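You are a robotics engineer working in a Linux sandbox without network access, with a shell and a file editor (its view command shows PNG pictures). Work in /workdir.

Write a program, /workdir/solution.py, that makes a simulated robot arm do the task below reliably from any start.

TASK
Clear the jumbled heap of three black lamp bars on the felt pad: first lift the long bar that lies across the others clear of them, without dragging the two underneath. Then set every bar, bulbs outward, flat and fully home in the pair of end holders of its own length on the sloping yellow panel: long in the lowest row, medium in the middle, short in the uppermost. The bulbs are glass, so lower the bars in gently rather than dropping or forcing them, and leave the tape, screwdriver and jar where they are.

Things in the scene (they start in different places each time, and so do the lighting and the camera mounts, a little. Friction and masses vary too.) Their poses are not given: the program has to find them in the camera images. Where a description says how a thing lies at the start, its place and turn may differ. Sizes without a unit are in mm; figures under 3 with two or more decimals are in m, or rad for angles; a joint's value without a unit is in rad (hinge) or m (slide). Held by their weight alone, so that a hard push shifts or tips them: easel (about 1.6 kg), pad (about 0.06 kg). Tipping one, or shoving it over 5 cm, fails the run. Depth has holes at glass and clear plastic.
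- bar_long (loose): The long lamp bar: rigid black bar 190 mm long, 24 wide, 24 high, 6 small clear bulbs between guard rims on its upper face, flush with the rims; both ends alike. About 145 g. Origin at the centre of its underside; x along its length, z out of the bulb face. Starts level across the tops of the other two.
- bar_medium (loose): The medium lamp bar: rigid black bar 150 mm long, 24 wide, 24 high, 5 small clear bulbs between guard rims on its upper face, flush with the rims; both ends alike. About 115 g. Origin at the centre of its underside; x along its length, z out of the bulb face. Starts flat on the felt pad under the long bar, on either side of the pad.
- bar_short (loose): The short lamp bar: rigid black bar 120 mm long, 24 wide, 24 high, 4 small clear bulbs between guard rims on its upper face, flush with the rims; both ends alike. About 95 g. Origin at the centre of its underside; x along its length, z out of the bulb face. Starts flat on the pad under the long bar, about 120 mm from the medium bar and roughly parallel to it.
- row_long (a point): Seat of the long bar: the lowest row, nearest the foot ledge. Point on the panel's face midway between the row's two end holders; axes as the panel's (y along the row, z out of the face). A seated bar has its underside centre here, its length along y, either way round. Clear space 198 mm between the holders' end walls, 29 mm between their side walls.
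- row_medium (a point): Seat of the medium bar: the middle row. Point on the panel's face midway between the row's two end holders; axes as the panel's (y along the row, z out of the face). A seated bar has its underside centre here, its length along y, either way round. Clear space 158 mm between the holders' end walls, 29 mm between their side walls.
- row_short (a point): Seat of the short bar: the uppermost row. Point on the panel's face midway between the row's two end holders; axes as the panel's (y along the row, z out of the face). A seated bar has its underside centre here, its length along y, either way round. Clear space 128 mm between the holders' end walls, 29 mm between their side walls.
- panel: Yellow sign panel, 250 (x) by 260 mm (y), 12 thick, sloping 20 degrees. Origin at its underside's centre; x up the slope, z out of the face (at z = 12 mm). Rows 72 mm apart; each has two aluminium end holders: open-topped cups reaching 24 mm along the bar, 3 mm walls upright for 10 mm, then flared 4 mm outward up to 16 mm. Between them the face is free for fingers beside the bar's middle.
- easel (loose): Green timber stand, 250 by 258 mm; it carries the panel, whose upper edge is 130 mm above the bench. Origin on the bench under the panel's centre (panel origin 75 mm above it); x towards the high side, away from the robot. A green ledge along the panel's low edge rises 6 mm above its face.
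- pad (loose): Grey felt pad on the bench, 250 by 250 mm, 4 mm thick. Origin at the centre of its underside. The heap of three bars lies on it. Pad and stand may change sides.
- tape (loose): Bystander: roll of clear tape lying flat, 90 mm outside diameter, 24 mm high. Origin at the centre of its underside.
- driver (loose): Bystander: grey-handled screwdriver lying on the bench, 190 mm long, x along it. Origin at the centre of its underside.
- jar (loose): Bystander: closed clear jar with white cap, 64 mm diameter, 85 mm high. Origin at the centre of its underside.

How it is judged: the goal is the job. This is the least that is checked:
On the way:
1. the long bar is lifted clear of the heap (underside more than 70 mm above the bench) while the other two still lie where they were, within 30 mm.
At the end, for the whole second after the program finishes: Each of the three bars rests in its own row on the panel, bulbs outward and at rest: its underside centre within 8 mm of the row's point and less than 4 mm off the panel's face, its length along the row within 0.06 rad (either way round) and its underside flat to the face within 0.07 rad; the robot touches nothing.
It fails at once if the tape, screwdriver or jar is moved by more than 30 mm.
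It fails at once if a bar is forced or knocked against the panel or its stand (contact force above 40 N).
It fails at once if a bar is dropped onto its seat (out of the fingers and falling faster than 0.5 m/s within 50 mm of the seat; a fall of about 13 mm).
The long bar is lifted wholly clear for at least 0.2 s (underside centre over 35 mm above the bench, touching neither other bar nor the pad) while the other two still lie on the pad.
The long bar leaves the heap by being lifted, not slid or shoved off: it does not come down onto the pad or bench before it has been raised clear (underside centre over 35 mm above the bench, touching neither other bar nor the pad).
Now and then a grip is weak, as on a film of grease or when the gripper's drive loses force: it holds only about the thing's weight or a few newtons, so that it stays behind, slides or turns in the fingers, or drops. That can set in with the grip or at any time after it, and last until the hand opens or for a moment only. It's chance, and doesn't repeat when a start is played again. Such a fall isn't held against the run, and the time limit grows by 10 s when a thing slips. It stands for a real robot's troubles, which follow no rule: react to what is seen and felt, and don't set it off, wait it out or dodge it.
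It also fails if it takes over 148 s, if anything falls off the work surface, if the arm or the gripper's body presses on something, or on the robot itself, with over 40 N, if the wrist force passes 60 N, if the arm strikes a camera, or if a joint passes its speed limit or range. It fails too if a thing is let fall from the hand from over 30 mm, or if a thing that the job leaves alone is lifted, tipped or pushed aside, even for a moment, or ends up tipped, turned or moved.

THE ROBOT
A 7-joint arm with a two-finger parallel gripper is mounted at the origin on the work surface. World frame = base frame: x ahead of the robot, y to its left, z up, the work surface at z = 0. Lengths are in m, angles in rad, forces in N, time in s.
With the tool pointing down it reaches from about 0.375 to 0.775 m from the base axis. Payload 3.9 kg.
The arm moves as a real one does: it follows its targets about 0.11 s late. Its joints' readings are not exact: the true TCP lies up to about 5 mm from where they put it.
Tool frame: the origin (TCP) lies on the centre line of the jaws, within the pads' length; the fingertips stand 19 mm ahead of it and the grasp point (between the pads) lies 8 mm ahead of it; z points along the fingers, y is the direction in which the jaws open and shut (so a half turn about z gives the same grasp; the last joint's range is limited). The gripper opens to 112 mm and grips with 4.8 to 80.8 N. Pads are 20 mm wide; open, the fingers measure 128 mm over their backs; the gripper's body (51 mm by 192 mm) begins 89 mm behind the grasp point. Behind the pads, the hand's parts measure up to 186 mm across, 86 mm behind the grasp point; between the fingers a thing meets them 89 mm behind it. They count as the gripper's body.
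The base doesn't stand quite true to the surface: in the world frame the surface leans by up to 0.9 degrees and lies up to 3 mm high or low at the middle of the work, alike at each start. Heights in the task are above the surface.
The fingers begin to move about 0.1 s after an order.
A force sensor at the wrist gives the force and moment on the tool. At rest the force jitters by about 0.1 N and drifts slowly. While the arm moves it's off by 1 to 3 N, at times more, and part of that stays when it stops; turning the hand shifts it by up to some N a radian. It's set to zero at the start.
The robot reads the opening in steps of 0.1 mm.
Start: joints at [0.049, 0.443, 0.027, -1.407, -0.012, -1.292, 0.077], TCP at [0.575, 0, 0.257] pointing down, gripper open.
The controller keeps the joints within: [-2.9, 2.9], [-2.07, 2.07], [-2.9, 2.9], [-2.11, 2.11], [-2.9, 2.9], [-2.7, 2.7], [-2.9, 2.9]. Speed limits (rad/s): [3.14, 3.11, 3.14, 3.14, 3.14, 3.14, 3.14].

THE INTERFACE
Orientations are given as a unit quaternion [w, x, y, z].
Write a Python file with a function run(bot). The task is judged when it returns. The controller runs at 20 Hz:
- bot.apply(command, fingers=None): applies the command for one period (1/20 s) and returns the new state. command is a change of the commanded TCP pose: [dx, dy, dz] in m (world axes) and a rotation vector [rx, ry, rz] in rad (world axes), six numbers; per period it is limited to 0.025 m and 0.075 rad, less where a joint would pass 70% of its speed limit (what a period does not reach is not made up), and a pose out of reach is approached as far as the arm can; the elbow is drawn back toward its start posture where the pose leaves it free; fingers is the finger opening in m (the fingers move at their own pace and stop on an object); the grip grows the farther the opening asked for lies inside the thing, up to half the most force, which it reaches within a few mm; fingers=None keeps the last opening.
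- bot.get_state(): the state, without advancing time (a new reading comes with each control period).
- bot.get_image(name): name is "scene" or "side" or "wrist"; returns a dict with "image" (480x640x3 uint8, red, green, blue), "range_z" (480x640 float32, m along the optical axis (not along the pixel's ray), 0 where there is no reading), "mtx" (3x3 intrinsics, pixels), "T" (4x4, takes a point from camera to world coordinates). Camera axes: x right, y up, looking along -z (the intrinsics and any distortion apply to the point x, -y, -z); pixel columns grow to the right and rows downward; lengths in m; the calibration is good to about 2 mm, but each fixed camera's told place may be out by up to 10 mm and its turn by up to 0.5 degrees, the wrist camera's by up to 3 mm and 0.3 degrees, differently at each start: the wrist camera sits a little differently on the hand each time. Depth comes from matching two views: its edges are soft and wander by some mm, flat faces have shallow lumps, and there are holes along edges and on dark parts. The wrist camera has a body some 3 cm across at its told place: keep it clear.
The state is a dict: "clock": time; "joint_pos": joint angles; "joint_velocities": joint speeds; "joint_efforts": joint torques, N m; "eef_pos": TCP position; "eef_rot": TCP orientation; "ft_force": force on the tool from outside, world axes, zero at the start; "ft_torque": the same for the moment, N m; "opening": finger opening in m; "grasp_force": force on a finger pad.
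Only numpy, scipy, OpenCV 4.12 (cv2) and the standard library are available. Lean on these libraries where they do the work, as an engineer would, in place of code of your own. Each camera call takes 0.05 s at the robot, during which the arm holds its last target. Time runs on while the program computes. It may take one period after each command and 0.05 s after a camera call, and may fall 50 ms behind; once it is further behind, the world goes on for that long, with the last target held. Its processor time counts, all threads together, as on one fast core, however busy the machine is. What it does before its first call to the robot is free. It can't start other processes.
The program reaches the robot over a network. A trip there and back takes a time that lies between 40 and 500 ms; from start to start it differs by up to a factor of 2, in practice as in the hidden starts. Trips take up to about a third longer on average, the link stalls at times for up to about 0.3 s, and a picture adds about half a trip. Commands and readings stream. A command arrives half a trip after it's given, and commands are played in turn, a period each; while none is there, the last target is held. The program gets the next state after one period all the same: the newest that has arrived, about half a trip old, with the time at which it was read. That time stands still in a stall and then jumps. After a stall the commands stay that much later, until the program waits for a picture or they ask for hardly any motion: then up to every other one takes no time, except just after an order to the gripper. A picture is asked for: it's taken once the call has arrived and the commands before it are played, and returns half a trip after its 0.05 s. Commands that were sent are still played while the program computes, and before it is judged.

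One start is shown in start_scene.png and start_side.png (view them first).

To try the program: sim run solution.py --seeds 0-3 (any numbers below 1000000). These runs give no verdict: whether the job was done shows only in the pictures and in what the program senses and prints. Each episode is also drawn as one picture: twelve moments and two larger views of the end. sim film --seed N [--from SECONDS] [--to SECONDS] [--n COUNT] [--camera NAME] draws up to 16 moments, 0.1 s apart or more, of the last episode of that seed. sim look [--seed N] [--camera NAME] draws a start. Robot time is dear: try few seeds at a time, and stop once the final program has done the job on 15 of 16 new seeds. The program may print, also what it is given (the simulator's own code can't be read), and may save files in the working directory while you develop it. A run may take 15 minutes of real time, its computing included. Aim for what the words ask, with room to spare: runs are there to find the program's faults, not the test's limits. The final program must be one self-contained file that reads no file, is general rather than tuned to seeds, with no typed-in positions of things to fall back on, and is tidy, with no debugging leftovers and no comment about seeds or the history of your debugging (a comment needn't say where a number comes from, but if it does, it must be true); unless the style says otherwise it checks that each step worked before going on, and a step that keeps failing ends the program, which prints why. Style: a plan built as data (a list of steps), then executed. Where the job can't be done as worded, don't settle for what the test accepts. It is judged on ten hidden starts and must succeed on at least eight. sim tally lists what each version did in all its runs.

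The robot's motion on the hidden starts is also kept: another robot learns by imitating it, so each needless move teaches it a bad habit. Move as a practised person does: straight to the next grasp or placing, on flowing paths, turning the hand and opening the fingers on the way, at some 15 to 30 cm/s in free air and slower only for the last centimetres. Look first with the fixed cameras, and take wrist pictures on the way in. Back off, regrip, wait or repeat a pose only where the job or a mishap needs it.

View /workdir/start_scene.png

View /workdir/start_side.png

```bash
cd /workdir; ls -la; sim --help; sim run --help; sim look --help; sim film --help; nproc; python3 -c "import matplotlib; print('mpl')"; python3 --version
```

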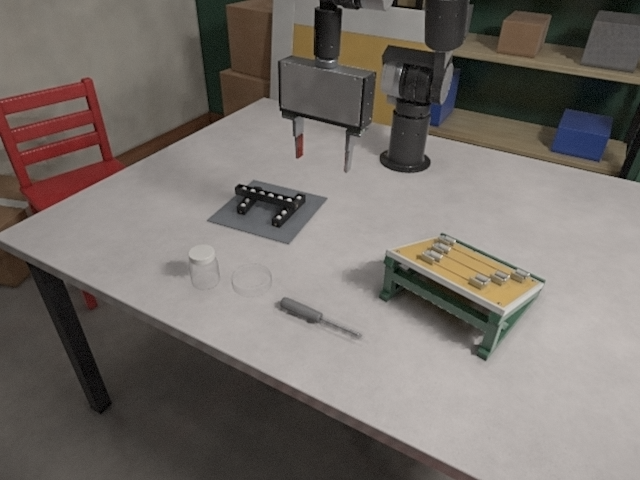

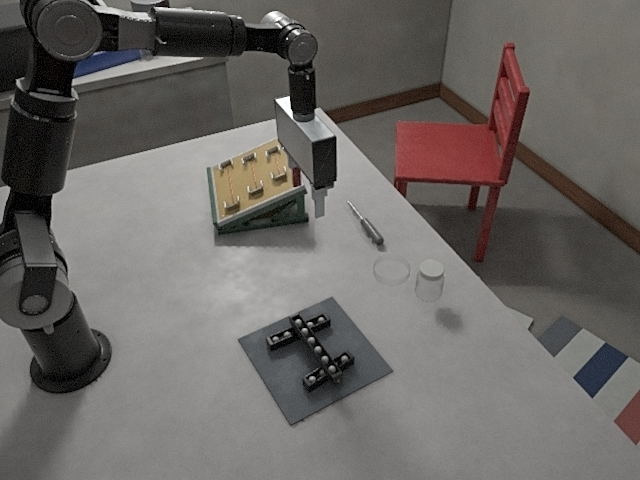

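```text
total 836
drwxr-xr-x  3 agent agent   4096 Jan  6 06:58 .
drwxr-xr-x 23 root  root    4096 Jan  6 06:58 ..
drwxr-xr-x  2 agent agent   4096 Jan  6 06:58 pics
-rw-r--r--  1 agent agent 389865 Jan  1  1970 start_scene.png
-rw-r--r--  1 agent agent 448765 Jan  1  1970 start_side.png
usage: sim [-h] {run,look,film,tally} ...

positional arguments:
  {run,look,film,tally}

options:
  -h, --help            show this help message and exit
usage: sim run [-h] [--seeds SEEDS] [--film] program

positional arguments:
  program

options:
  -h, --help     show this help message and exit
  --seeds SEEDS
  --film
usage: sim look [-h] [--seed SEED] [--camera CAMERA]

options:
  -h, --help       show this help message and exit
  --seed SEED
  --camera CAMERA
usage: sim film [-h] [--seed SEED] [--from START] [--to STOP] [--n N]
                [--camera CAMERA]

options:
  -h, --help       show this help message and exit
  --seed SEED
  --from START
  --to STOP
  --n N
  --camera CAMERA
4
Python 3.13.15
Traceback (most recent call last):
  File "<string>", line 1, in <module>
    import matplotlib; print('mpl')
    ^^^^^^^^^^^^^^^^^
ModuleNotFoundError: No module named 'matplotlib'
```

```bash
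cd /workdir; for s in 1 2 3; do sim look --seed $s; done; sim look --seed 1 --camera wrist; ls pics; sim tally
```

```text
picture: /workdir/pics/look_1.png
picture: /workdir/pics/look_2.png
picture: /workdir/pics/look_3.png
picture: /workdir/pics/look_4.png
look_1.png
look_2.png
look_3.png
look_4.png
no runs yet
```

View /workdir/pics/look_1.png

View /workdir/pics/look_2.png

View /workdir/pics/look_3.png

View /workdir/pics/look_4.png

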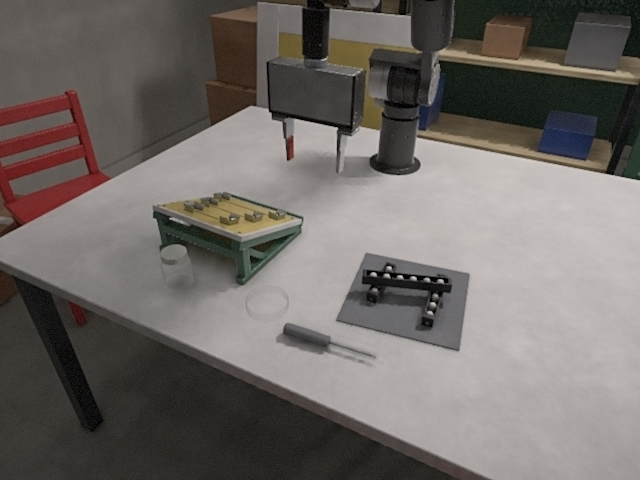

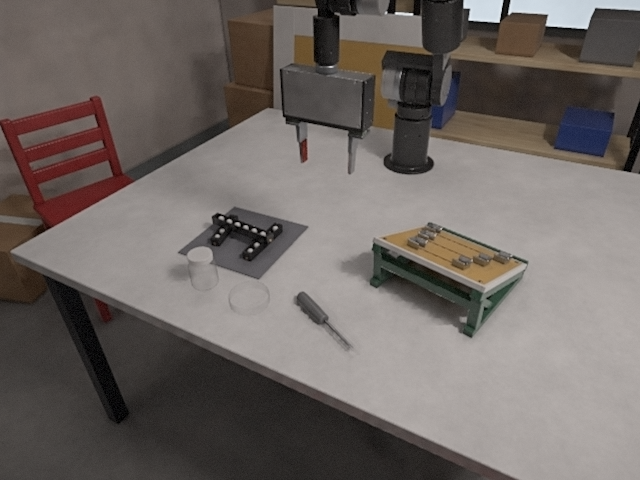

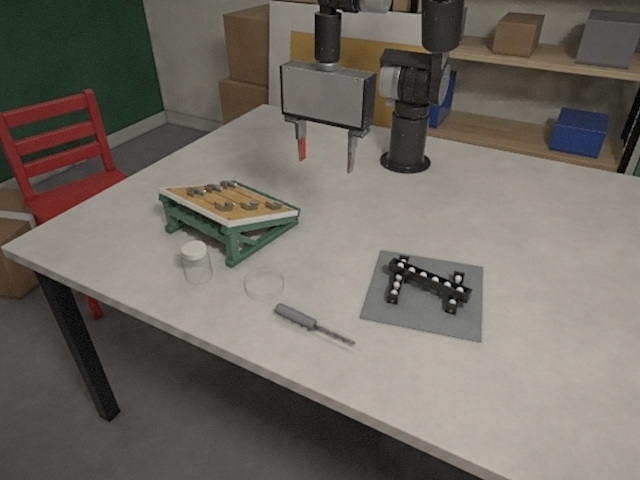

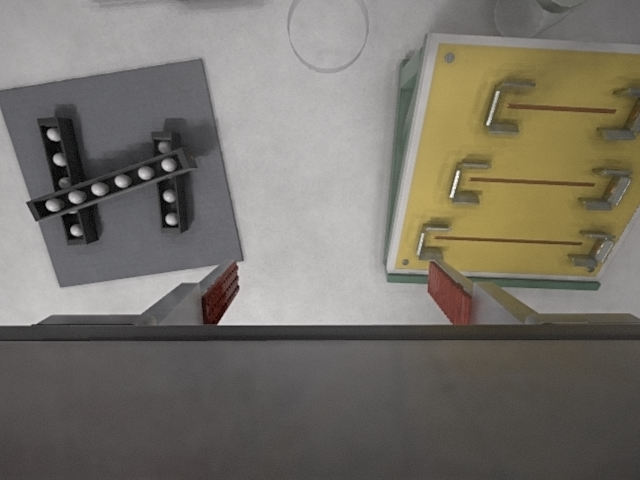

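```bash
cd /workdir; mkdir -p data; cat > grab.py <<'E'
import numpy as np, pickle, time, os
def run(bot):
    d={'s':bot.get_state()}
    for n in ('scene','side','wrist'):
        d[n]=bot.get_image(n); print(n, bot.get_state()['clock'])
    print(d['s']); 
    for n in ('scene','side','wrist'): print(d[n]['mtx'],d[n]['T'], d[n].keys())
    k=len(os.listdir('data'))
    pickle.dump(d,open('data/start_%d_%d.pkl'%(k,int(time.time()*1000)%100000),'wb'))
E
sim run grab.py --seeds 0-3; ls data
```

```text
seed 0: ran (2.72 s)
  peaks (forces smoothed over 0.04 s; joint_speed as a share of its limit): {'wrist_N': 0.01, 'joint_speed': 0.0}
  printed:
    scene 0.3333
    side 0.8083
    wrist 1.275
    {'clock': 0.0, 'joint_pos': array([ 0.04891605,  0.44352139,  0.0274963 , -1.40802804, -0.01209611,
           -1.2916084 ,  0.0770021 ]), 'joint_velocities': array([-0.00177244, -0.00082809, -0.00166994,  0.00023304,  0.00078321,
            0.00219899,  0.00018503]), 'joint_efforts': array([-5.58365791e-01, -3.26036628e+01, -1.65659392e+00,  1.30722365e+01,
           -7.57595908e-01,  2.78414897e-02,  5.63926056e-02]), 'eef_pos': array([5.74658031e-01, 7.46818355e-05, 2.56831006e-01]), 'eef_rot': array([-3.34242719e-05,  9.99999750e-01,  5.04754416e-05, -7.03960711e-04]), 'ft_force': array([0., 0., 0.]), 'ft_torque': array([-0.00237265, -0.00153472, -0.00356884]), 'grasp_force': 0.0, 'opening': 0.112064}
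    [[476.85498745   0.         322.10733583]
     [  0.         476.85498745 235.96112976]
     [  0.           0.           1.        ]] [[-0.48448059 -0.49865576  0.71876351  1.40663951]
     [ 0.87441196 -0.30057388  0.3808662   0.45677541]
     [ 0.02612041  0.8130177   0.58165277  0.73853245]
     [ 0.          0.          0.          1.        ]] dict_keys(['image', 'range_z', 'mtx', 'T'])
    [[588.49460431   0.         313.14734264]
     [  0.         588.49460431 233.89606423]
     [  0.           0.           1.        ]] [[ 0.91735276  0.26682975 -0.29540784  0.19600046]
     [-0.39799635  0.60000463 -0.69396928 -0.96776252]
     [-0.00792558  0.75418587  0.65661317  1.01753829]
     [ 0.          0.          0.          1.        ]] dict_keys(['image', 'range_z', 'mtx', 'T'])
    [[337.33425814   0.         325.0872682 ]
     [  0.         337.33425814 232.81757187]
     [  0.           0.           1.        ]] [[ 6.56719314e-04  9.75020448e-01  2.22114147e-01  6.41916278e-01]
     [-9.99999755e-01  5.86841480e-04  3.80600300e-04  6.89314417e-03]
     [ 2.40747280e-04 -2.22114343e-01  9.75020595e-01  4.29346060e-01]
     [ 0.00000000e+00  0.00000000e+00  0.00000000e+00  1.00000000e+00]] dict_keys(['image', 'range_z', 'mtx', 'T'])
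seed 1: ran (2.8 s)
  peaks (forces smoothed over 0.04 s; joint_speed as a share of its limit): {'wrist_N': 0.01, 'joint_speed': 0.0}
  printed:
    scene 0.35
    side 0.85
    wrist 1.35
    {'clock': 0.0, 'joint_pos': array([ 0.0489173 ,  0.44352253,  0.02749456, -1.40802928, -0.01209576,
           -1.2916051 ,  0.07699964]), 'joint_velocities': array([-0.00150105, -0.00013885,  0.0018709 ,  0.00183858,  0.00101618,
            0.00079025,  0.00071674]), 'joint_efforts': array([ -0.55013469, -32.5424156 ,  -1.62715017,  13.14514441,
            -0.7030377 ,   0.0513647 ,   0.05543364]), 'eef_pos': array([5.74658425e-01, 7.46356580e-05, 2.56829950e-01]), 'eef_rot': array([-3.32747294e-05,  9.99999751e-01,  5.15037247e-05, -7.03500970e-04]), 'ft_force': array([0., 0., 0.]), 'ft_torque': array([ 0.00352176, -0.00805763,  0.00238393]), 'grasp_force': 0.0, 'opening': 0.112064}
    [[476.85498745   0.         322.10733583]
     [  0.         476.85498745 235.96112976]
     [  0.           0.           1.        ]] [[-0.459777   -0.49694462  0.73596954  1.41092528]
     [ 0.88771679 -0.27936336  0.36594401  0.43712719]
     [ 0.02374902  0.82158515  0.56959092  0.69602107]
     [ 0.          0.          0.          1.        ]] dict_keys(['image', 'range_z', 'mtx', 'T'])
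    [[588.49460431   0.         313.14734264]
     [  0.         588.49460431 233.89606423]
     [  0.           0.           1.        ]] [[ 0.90634958  0.3026917  -0.29480192  0.19576306]
     [-0.42126207  0.59336404 -0.68589896 -0.95406084]
     [-0.03269106  0.7458531   0.66530778  1.03263356]
     [ 0.          0.          0.          1.        ]] dict_keys(['image', 'range_z', 'mtx', 'T'])
    [[337.33425814   0.         325.0872682 ]
     [  0.         337.33425814 232.81757187]
     [  0.           0.           1.        ]] [[ 6.56768658e-04  9.75020453e-01  2.22114128e-01  6.41916027e-01]
     [-9.99999755e-01  5.86896882e-04  3.80579274e-04  6.89075209e-03]
     [ 2.40714487e-04 -2.22114323e-01  9.75020599e-01  4.29346142e-01]
     [ 0.00000000e+00  0.00000000e+00  0.00000000e+00  1.00000000e+00]] dict_keys(['image', 'range_z', 'mtx', 'T'])
seed 2: ran (3.1 s)
  peaks (forces smoothed over 0.04 s; joint_speed as a share of its limit): {'wrist_N': 0.01, 'joint_speed': 0.0}
  printed:
    scene 0.4167
    side 1.0167
    wrist 1.6167
    {'clock': 0.0, 'joint_pos': array([ 0.04891897,  0.44352257,  0.02749536, -1.40802816, -0.01209711,
           -1.2916041 ,  0.07700047]), 'joint_velocities': array([ 0.00124038,  0.00060163,  0.0009793 , -0.00111997,  0.00078707,
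           -0.00015672,  0.00014305]), 'joint_efforts': array([-5.59470713e-01, -3.25986335e+01, -1.71868891e+00,  1.30715684e+01,
           -7.40816592e-01,  3.19982482e-02, -9.85589665e-03]), 'eef_pos': array([5.74659354e-01, 7.56517758e-05, 2.56830367e-01]), 'eef_rot': array([-3.28744816e-05,  9.99999751e-01,  5.24701624e-05, -7.02421298e-04]), 'ft_force': array([0., 0., 0.]), 'ft_torque': array([ 0.00088694,  0.00462725, -0.00252017]), 'grasp_force': 0.0, 'opening': 0.112064}
    [[476.85498745   0.         322.10733583]
     [  0.         476.85498745 235.96112976]
     [  0.           0.           1.        ]] [[-0.4841962  -0.5029846   0.71593333  1.42456385]
     [ 0.87495695 -0.27639187  0.39756492  0.46641155]
     [-0.00209088  0.81891027  0.57391776  0.72036883]
     [ 0.          0.          0.          1.        ]] dict_keys(['image', 'range_z', 'mtx', 'T'])
    [[588.49460431   0.         313.14734264]
     [  0.         588.49460431 233.89606423]
     [  0.           0.           1.        ]] [[ 9.09536212e-01  2.79413515e-01 -3.07688101e-01  1.93269669e-01]
     [-4.15624330e-01  6.12426798e-01 -6.72450618e-01 -9.47982817e-01]
     [ 5.44647958e-04  7.39500849e-01  6.73155404e-01  1.05519998e+00]
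     [ 0.00000000e+00  0.00000000e+00  0.00000000e+00  1.00000000e+00]] dict_keys(['image', 'range_z', 'mtx', 'T'])
    [[337.33425814   0.         325.0872682 ]
     [  0.         337.33425814 232.81757187]
     [  0.           0.           1.        ]] [[ 6.56839250e-04  9.75020467e-01  2.22114065e-01  6.41916836e-01]
     [-9.99999755e-01  5.86905037e-04  3.80861367e-04  6.88567055e-03]
     [ 2.40987765e-04 -2.22114261e-01  9.75020614e-01  4.29347303e-01]
     [ 0.00000000e+00  0.00000000e+00  0.00000000e+00  1.00000000e+00]] dict_keys(['image', 'range_z', 'mtx', 'T'])
seed 3: ran (3.35 s)
  peaks (forces smoothed over 0.04 s; joint_speed as a share of its limit): {'wrist_N': 0.01, 'joint_speed': 0.0}
  printed:
    scene 0.4667
    side 1.15
    wrist 1.8417
    {'clock': 0.0, 'joint_pos': array([ 0.04891776,  0.44352235,  0.02749411, -1.4080283 , -0.01209408,
           -1.29160576,  0.07700086]), 'joint_velocities': array([ 2.71620992e-04,  9.67915393e-04, -4.99161856e-04, -6.87857294e-04,
           -1.12078487e-04, -1.74771661e-03, -9.89729470e-05]), 'joint_efforts': array([ -0.49728887, -32.57247889,  -1.68671244,  13.01563428,
            -0.74240891,   0.06754765,   0.06821619]), 'eef_pos': array([5.74658549e-01, 7.52134340e-05, 2.56830365e-01]), 'eef_rot': array([-3.39984326e-05,  9.99999751e-01,  5.06885123e-05, -7.03305076e-04]), 'ft_force': array([0., 0., 0.]), 'ft_torque': array([-0.00234389, -0.00325843, -0.0049827 ]), 'grasp_force': 0.0, 'opening': 0.112064}
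    [[476.85498745   0.         322.10733583]
     [  0.         476.85498745 235.96112976]
     [  0.           0.           1.        ]] [[-0.47992936 -0.50318006  0.71866378  1.42509742]
     [ 0.87728116 -0.28155884  0.3887189   0.4518536 ]
     [ 0.00675054  0.81702781  0.57655874  0.72172522]
     [ 0.          0.          0.          1.        ]] dict_keys(['image', 'range_z', 'mtx', 'T'])
    [[588.49460431   0.         313.14734264]
     [  0.         588.49460431 233.89606423]
     [  0.           0.           1.        ]] [[ 0.91022308  0.27395643 -0.31055082  0.17547353]
     [-0.4141167   0.60421001 -0.68076254 -0.94011366]
     [ 0.00113864  0.74825005  0.66341583  1.02062609]
     [ 0.          0.          0.          1.        ]] dict_keys(['image', 'range_z', 'mtx', 'T'])
    [[337.33425814   0.         325.0872682 ]
     [  0.         337.33425814 232.81757187]
     [  0.           0.           1.        ]] [[ 6.56615318e-04  9.75020449e-01  2.22114144e-01  6.41915795e-01]
     [-9.99999755e-01  5.86743261e-04  3.80563249e-04  6.89086444e-03]
     [ 2.40732973e-04 -2.22114340e-01  9.75020596e-01  4.29345994e-01]
     [ 0.00000000e+00  0.00000000e+00  0.00000000e+00  1.00000000e+00]] dict_keys(['image', 'range_z', 'mtx', 'T'])
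4 run
start_0_32569.pkl
start_1_32614.pkl
start_2_32691.pkl
start_3_32906.pkl
```

```bash
cd /workdir; cat > v.py <<'E'
import numpy as np, cv2, pickle, glob
def cloud(f):
    z=f['range_z'];K=f['mtx'];v,u=np.mgrid[:480,:640]
    P=np.stack([(u-K[0,2])/K[0,0]*z,-(v-K[1,2])/K[1,1]*z,-z],-1)
    return P@f['T'][:3,:3].T+f['T'][:3,3]
def hmap(f,lo=-0.01,hi=0.14):
    P=cloud(f);h=np.clip((P[...,2]-lo)/(hi-lo),0,1)
    c=cv2.applyColorMap((h*255).astype(np.uint8),cv2.COLORMAP_TURBO);c[f['range_z']==0]=0
    return c
E
python3 -c "
from v import *
d=pickle.load(open(sorted(glob.glob('data/start*'))[0],'rb'))
rows=[np.hstack([d[n]['image'][...,::-1],hmap(d[n])]) for n in ('scene','side','wrist')]
cv2.imwrite('o.png',np.vstack(rows))
"
```

View /workdir/o.png

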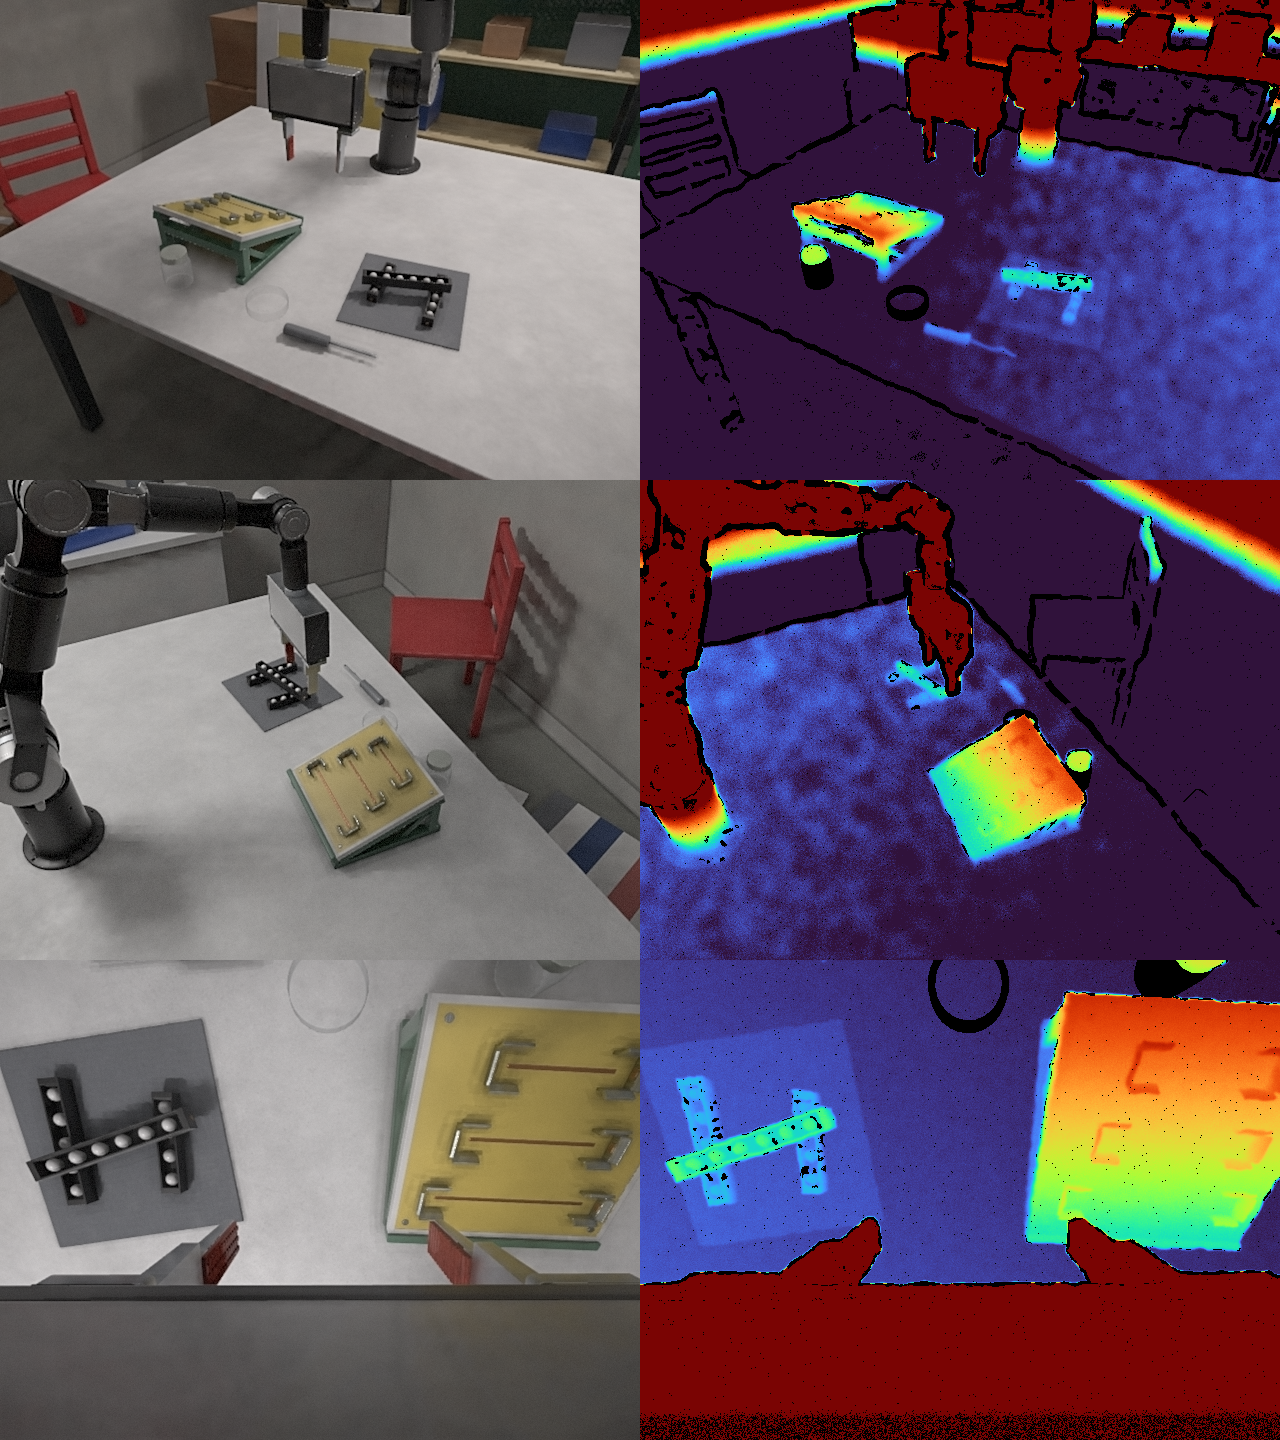

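```bash
cd /workdir; cat >> v.py <<'E'
def ortho(f,res=0.002):
    P=cloud(f);ok=(f['range_z']>0)&(P[...,2]<0.16)&(P[...,2]>-0.03)
    p=P[ok];c=f['image'][ok][:,::-1];o=np.argsort(p[:,2]);p=p[o];c=c[o]
    H,W=int(0.7/res),int(1.1/res)
    i=((0.95-p[:,0])/res).astype(int);j=((0.55-p[:,1])/res).astype(int);k=(i>=0)&(i<H)&(j>=0)&(j<W)
    im=np.full((H,W,3),(120,60,0),np.uint8);im[i[k],j[k]]=c[k];return im
E
python3 -c "
from v import *
rows=[]
for fn in sorted(glob.glob('data/start*')):
  d=pickle.load(open(fn,'rb'))
  rows.append(np.hstack([ortho(d[n],0.0025) for n in ('scene','side','wrist')]))
cv2.imwrite('o.png',np.vstack(rows))
rows=[pickle.load(open(fn,'rb'))['wrist']['image'][...,::-1] for fn in sorted(glob.glob('data/start*'))]
cv2.imwrite('o2.png',np.vstack([np.hstack(rows[:2]),np.hstack(rows[2:])]))
"
```

View /workdir/o.png

View /workdir/o2.png

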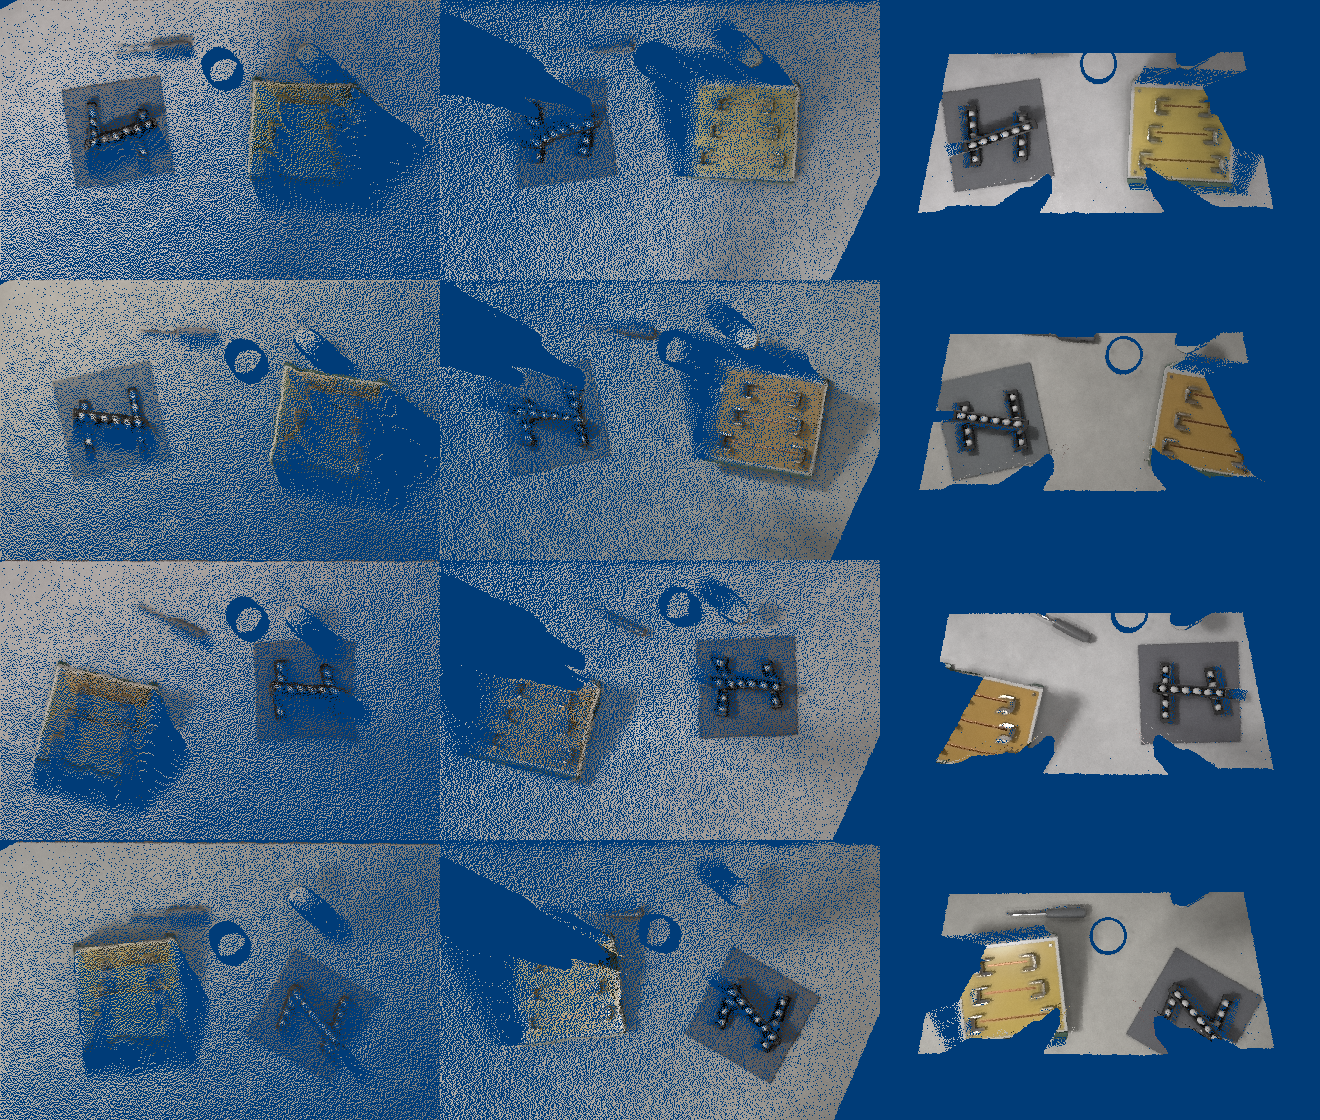

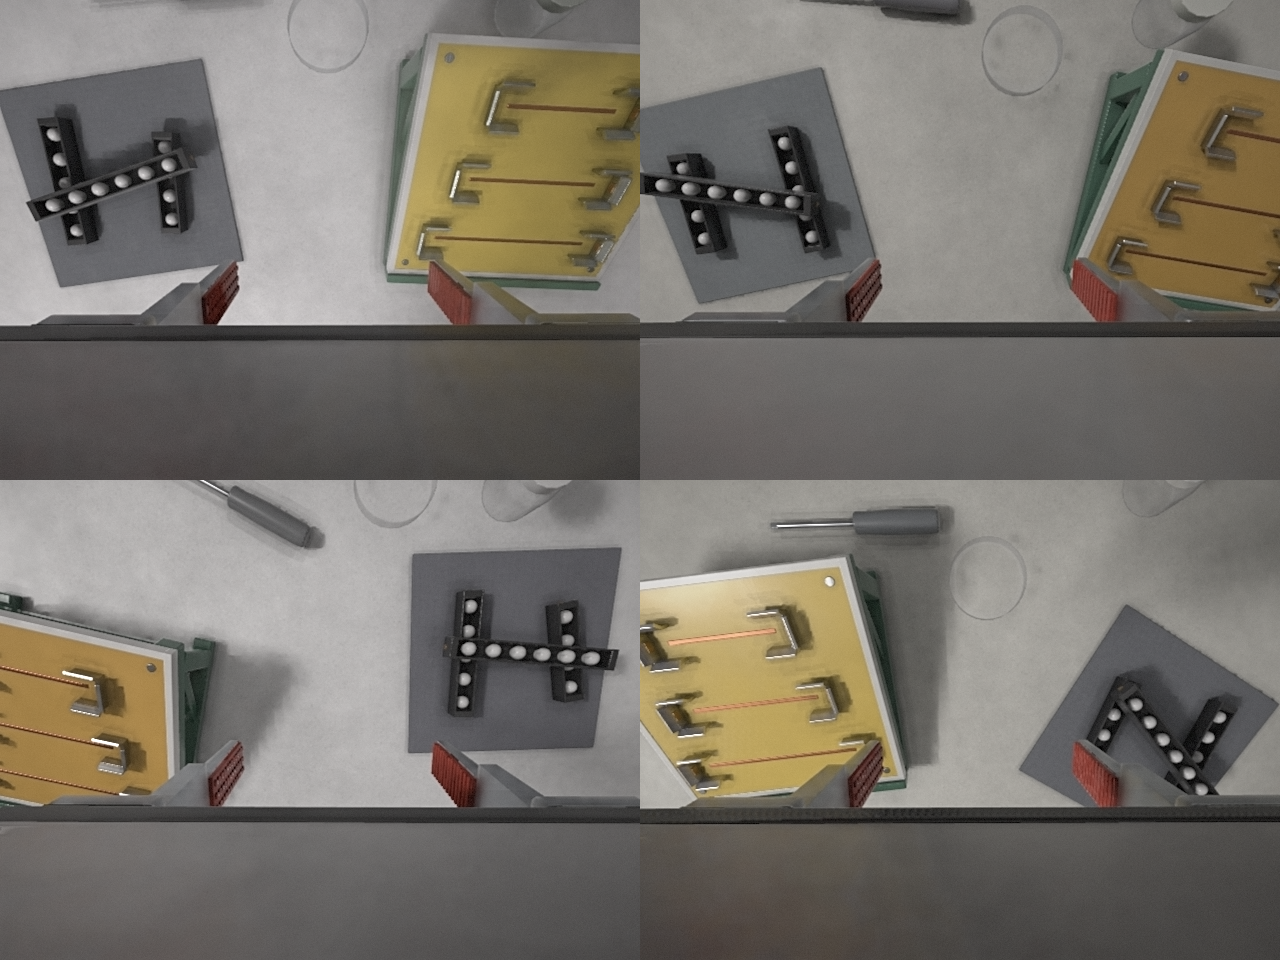

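```bash
cd /workdir; cat > co.py <<'E'
import numpy as np, cv2
from scipy.spatial.transform import Rotation as Rot
from v import cloud
def plane(p,tols):
    k=np.ones(len(p),bool)
    for t in tols:
        c=p[k].mean(0);n=np.linalg.eigh(np.cov((p[k]-c).T))[1][:,0];n=n*np.sign(n[2]);k=abs((p-c)@n)<t
    return c,n
def coarse(fs):
    Y=[];D=[]
    for f in fs:
        P=cloud(f);r=np.hypot(P[...,0],P[...,1]);ok=(f['range_z']>0)&(r>.3)&(r<.9)&(P[...,0]>.25)
        c,n=plane(P[ok&(abs(P[...,2])<.03)][::20],(.01,.006,.005));h=(P-c)@n
        hsv=cv2.cvtColor(f['image'],cv2.COLOR_RGB2HSV)
        Y.append(P[ok&(h>.03)&(h<.15)&(hsv[...,0]>8)&(hsv[...,0]<35)&(hsv[...,1]>60)])
        m=ok&(h>.036)&(h<.065)&(hsv[...,2]<60)
        D.append(P[m])
    Y=np.vstack(Y);D=np.vstack(D)
    c,n=plane(Y,(.02,.01,.006));Y=Y[abs((Y-c)@n)<.01]
    x=np.array([0,0,1])-n*n[2];x/=np.linalg.norm(x);R=np.c_[x,np.cross(n,x),n]
    l=(Y-c)@R;lo,hi=np.percentile(l,[.5,99.5],axis=0);pc=c+R@((lo+hi)/2*[1,1,0])
    D=D[np.linalg.norm(D[:,:2]-pc[:2],axis=1)>.22];m=np.median(D,0);D=D[np.linalg.norm(D-m,axis=1)<.15]
    a=np.linalg.eigh(np.cov(D[:,:2].T))[1][:,1];s=(D[:,:2]-D[:,:2].mean(0))@a;lo2,hi2=np.percentile(s,[1,99])
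    return pc,R,hi-lo,D[:,:2].mean(0)+a*(lo2+hi2)/2,a,hi2-lo2
if __name__=='__main__':
    import pickle,glob
    np.set_printoptions(precision=3,suppress=True)
    for fn in sorted(glob.glob('data/start*')):
        d=pickle.load(open(fn,'rb'));r=coarse([d['scene'],d['side']]);print(r[0],r[1][:,2],*r[2:])
E
python3 co.py
cat > grab2.py <<'E'
import numpy as np, pickle, time, os, cv2
from scipy.spatial.transform import Rotation as Rot
E
sed -n '/^def cloud/,/return P@/p' v.py >> grab2.py; sed -n '/^def plane/,/hi2-lo2$/p' co.py >> grab2.py
cat >> grab2.py <<'E'
DOWN=Rot.from_rotvec([np.pi,0,0])
def rot(q): return Rot.from_rotvec([q[3],q[4],0])*Rot.from_rotvec([0,0,q[5]])*DOWN
def run(bot):
    log=[];pics={}
    for n in ('scene','side'): pics[n]=bot.get_image(n)
    pc,R,_,b,a,_=coarse([pics['scene'],pics['side']])
    s=bot.get_state();q=np.r_[s['eef_pos'],0,0,0]
    def step(q2,f=None):
        nonlocal q
        s=bot.apply(np.r_[q2[:3]-q[:3],(rot(q2)*rot(q).inv()).as_rotvec()],f);q=q2.copy();log.append((q,f,s));return s
    def go(t,T,f=None):
        q0=q.copy();t=np.array(t,float);N=int(T*20)
        for i in range(1,N+1):
            u=i/N;step(q0+(t-q0)*(u*u*(3-2*u)),f)
    def pic(n): pics[n]=bot.get_image('wrist');pics[n]['s']=bot.get_state();pics[n]['q']=q.copy()
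    yaw=np.arctan(a[1]/a[0]);ax=np.array([np.cos(yaw),np.sin(yaw)])
    go([*(b-.03*ax),.16,0,0,yaw],2,.07);pic('heap')
    f=pics['heap'];P=cloud(f);m=(f['range_z']>0)&(P[...,2]>.038)&(P[...,2]<.065)&(np.linalg.norm(P[...,:2]-b,axis=-1)<.12)
    (cx,cy),(w,h),an=cv2.minAreaRect(P[m][:,:2].astype(np.float32));an=np.radians(an+(90 if h>w else 0));yaw+=(an-yaw+np.pi/2)%np.pi-np.pi/2
    top=np.percentile(P[m][:,2],90);print(cx,cy,w,h,top,b)
    go([cx,cy,top+.03,0,0,yaw],.8);go([cx,cy,top+.002,0,0,yaw],.6)
    for o in (.03,.026,.024,.023,.022,.021,.020,.018,.01):
        for i in range(8): step(q,o)
    go([cx,cy,.18,0,0,yaw],1.2);pic('held')
    n=R[:,2];t=np.cross([0,0,1],n);t=t/np.linalg.norm(t)*np.arccos(n[2]);py=np.arctan2(R[1,0],R[0,0])+np.sign(yaw)*np.pi/2
    go([*(pc+.1*n+[0,0,.02]),t[0],t[1],py],2.2);pic('over')
    for k,x in (('short',.072),('medium',0),('long',-.072)):
        go([*(pc+x*R[:,0]+.075*n),t[0],t[1],py],1);pic(k)
    go([*(pc-.036*R[:,0]+.055*n),t[0],t[1],py],1)
    for i in range(10): s=step(q)
    f0=s['ft_force']
    for i in range(200):
        s=step(q-np.r_[n*.00025,0,0,0])
        if (s['ft_force']-f0)@n>4:break
    for i in range(15): s=step(q)
    go(q+np.r_[n*.02,0,0,0],1)
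    pickle.dump((pics,log),open('data/close_%d.pkl'%(int(time.time()*1000)%100000),'wb'))
E
sim run grab2.py --seeds 0-2
```

```text
[ 0.623 -0.212  0.077] [-0.339  0.004  0.941] [0.235 0.246 0.017] [0.618 0.243] [-0.292  0.957] 0.19054620573597203
[ 0.599 -0.27   0.076] [-0.332  0.054  0.942] [0.235 0.249 0.017] [0.608 0.275] [0.129 0.992] 0.1871518802483213
[0.544 0.305 0.092] [-0.328  0.061  0.943] [0.234 0.246 0.018] [ 0.632 -0.218] [0.045 0.999] 0.18623265083295096
[0.579 0.224 0.091] [-0.418 -0.072  0.906] [0.241 0.246 0.02 ] [ 0.513 -0.237] [-0.757 -0.654] 0.1892854839821435
seed 0: ran (25.28 s)
  peaks (forces smoothed over 0.04 s; joint_speed as a share of its limit): {'wrist_N': 39.56, 'joint_speed': 0.28}
  printed:
    0.4852481186389923 -0.2364395260810852 0.19515541195869446 0.15468819439411163 0.04551758181878507 [ 0.5125221  -0.23685584]
seed 1: ran (24.6 s)
  peaks (forces smoothed over 0.04 s; joint_speed as a share of its limit): {'wrist_N': 7.11, 'joint_speed': 0.39}
  printed:
    0.5894116759300232 0.2658962607383728 0.20100359618663788 0.1656678467988968 0.05171358153915775 [0.6179632  0.24251561]
seed 2: stopped at 5.34 s: the force at the wrist passed 60 N (5.34 s)
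  peaks (forces smoothed over 0.04 s; joint_speed as a share of its limit): {'wrist_N': 60.24, 'joint_speed': 0.42}
  printed:
    0.6557976007461548 -0.2406219244003296 0.18476024270057678 0.14726874232292175 0.045484670645145824 [ 0.63234383 -0.21830018]
seed 0 drawn, picture: /workdir/pics/film_7_0.png
seed 1 drawn, picture: /workdir/pics/film_7_1.png
seed 2 drawn, picture: /workdir/pics/film_7_2.png
3 run
```

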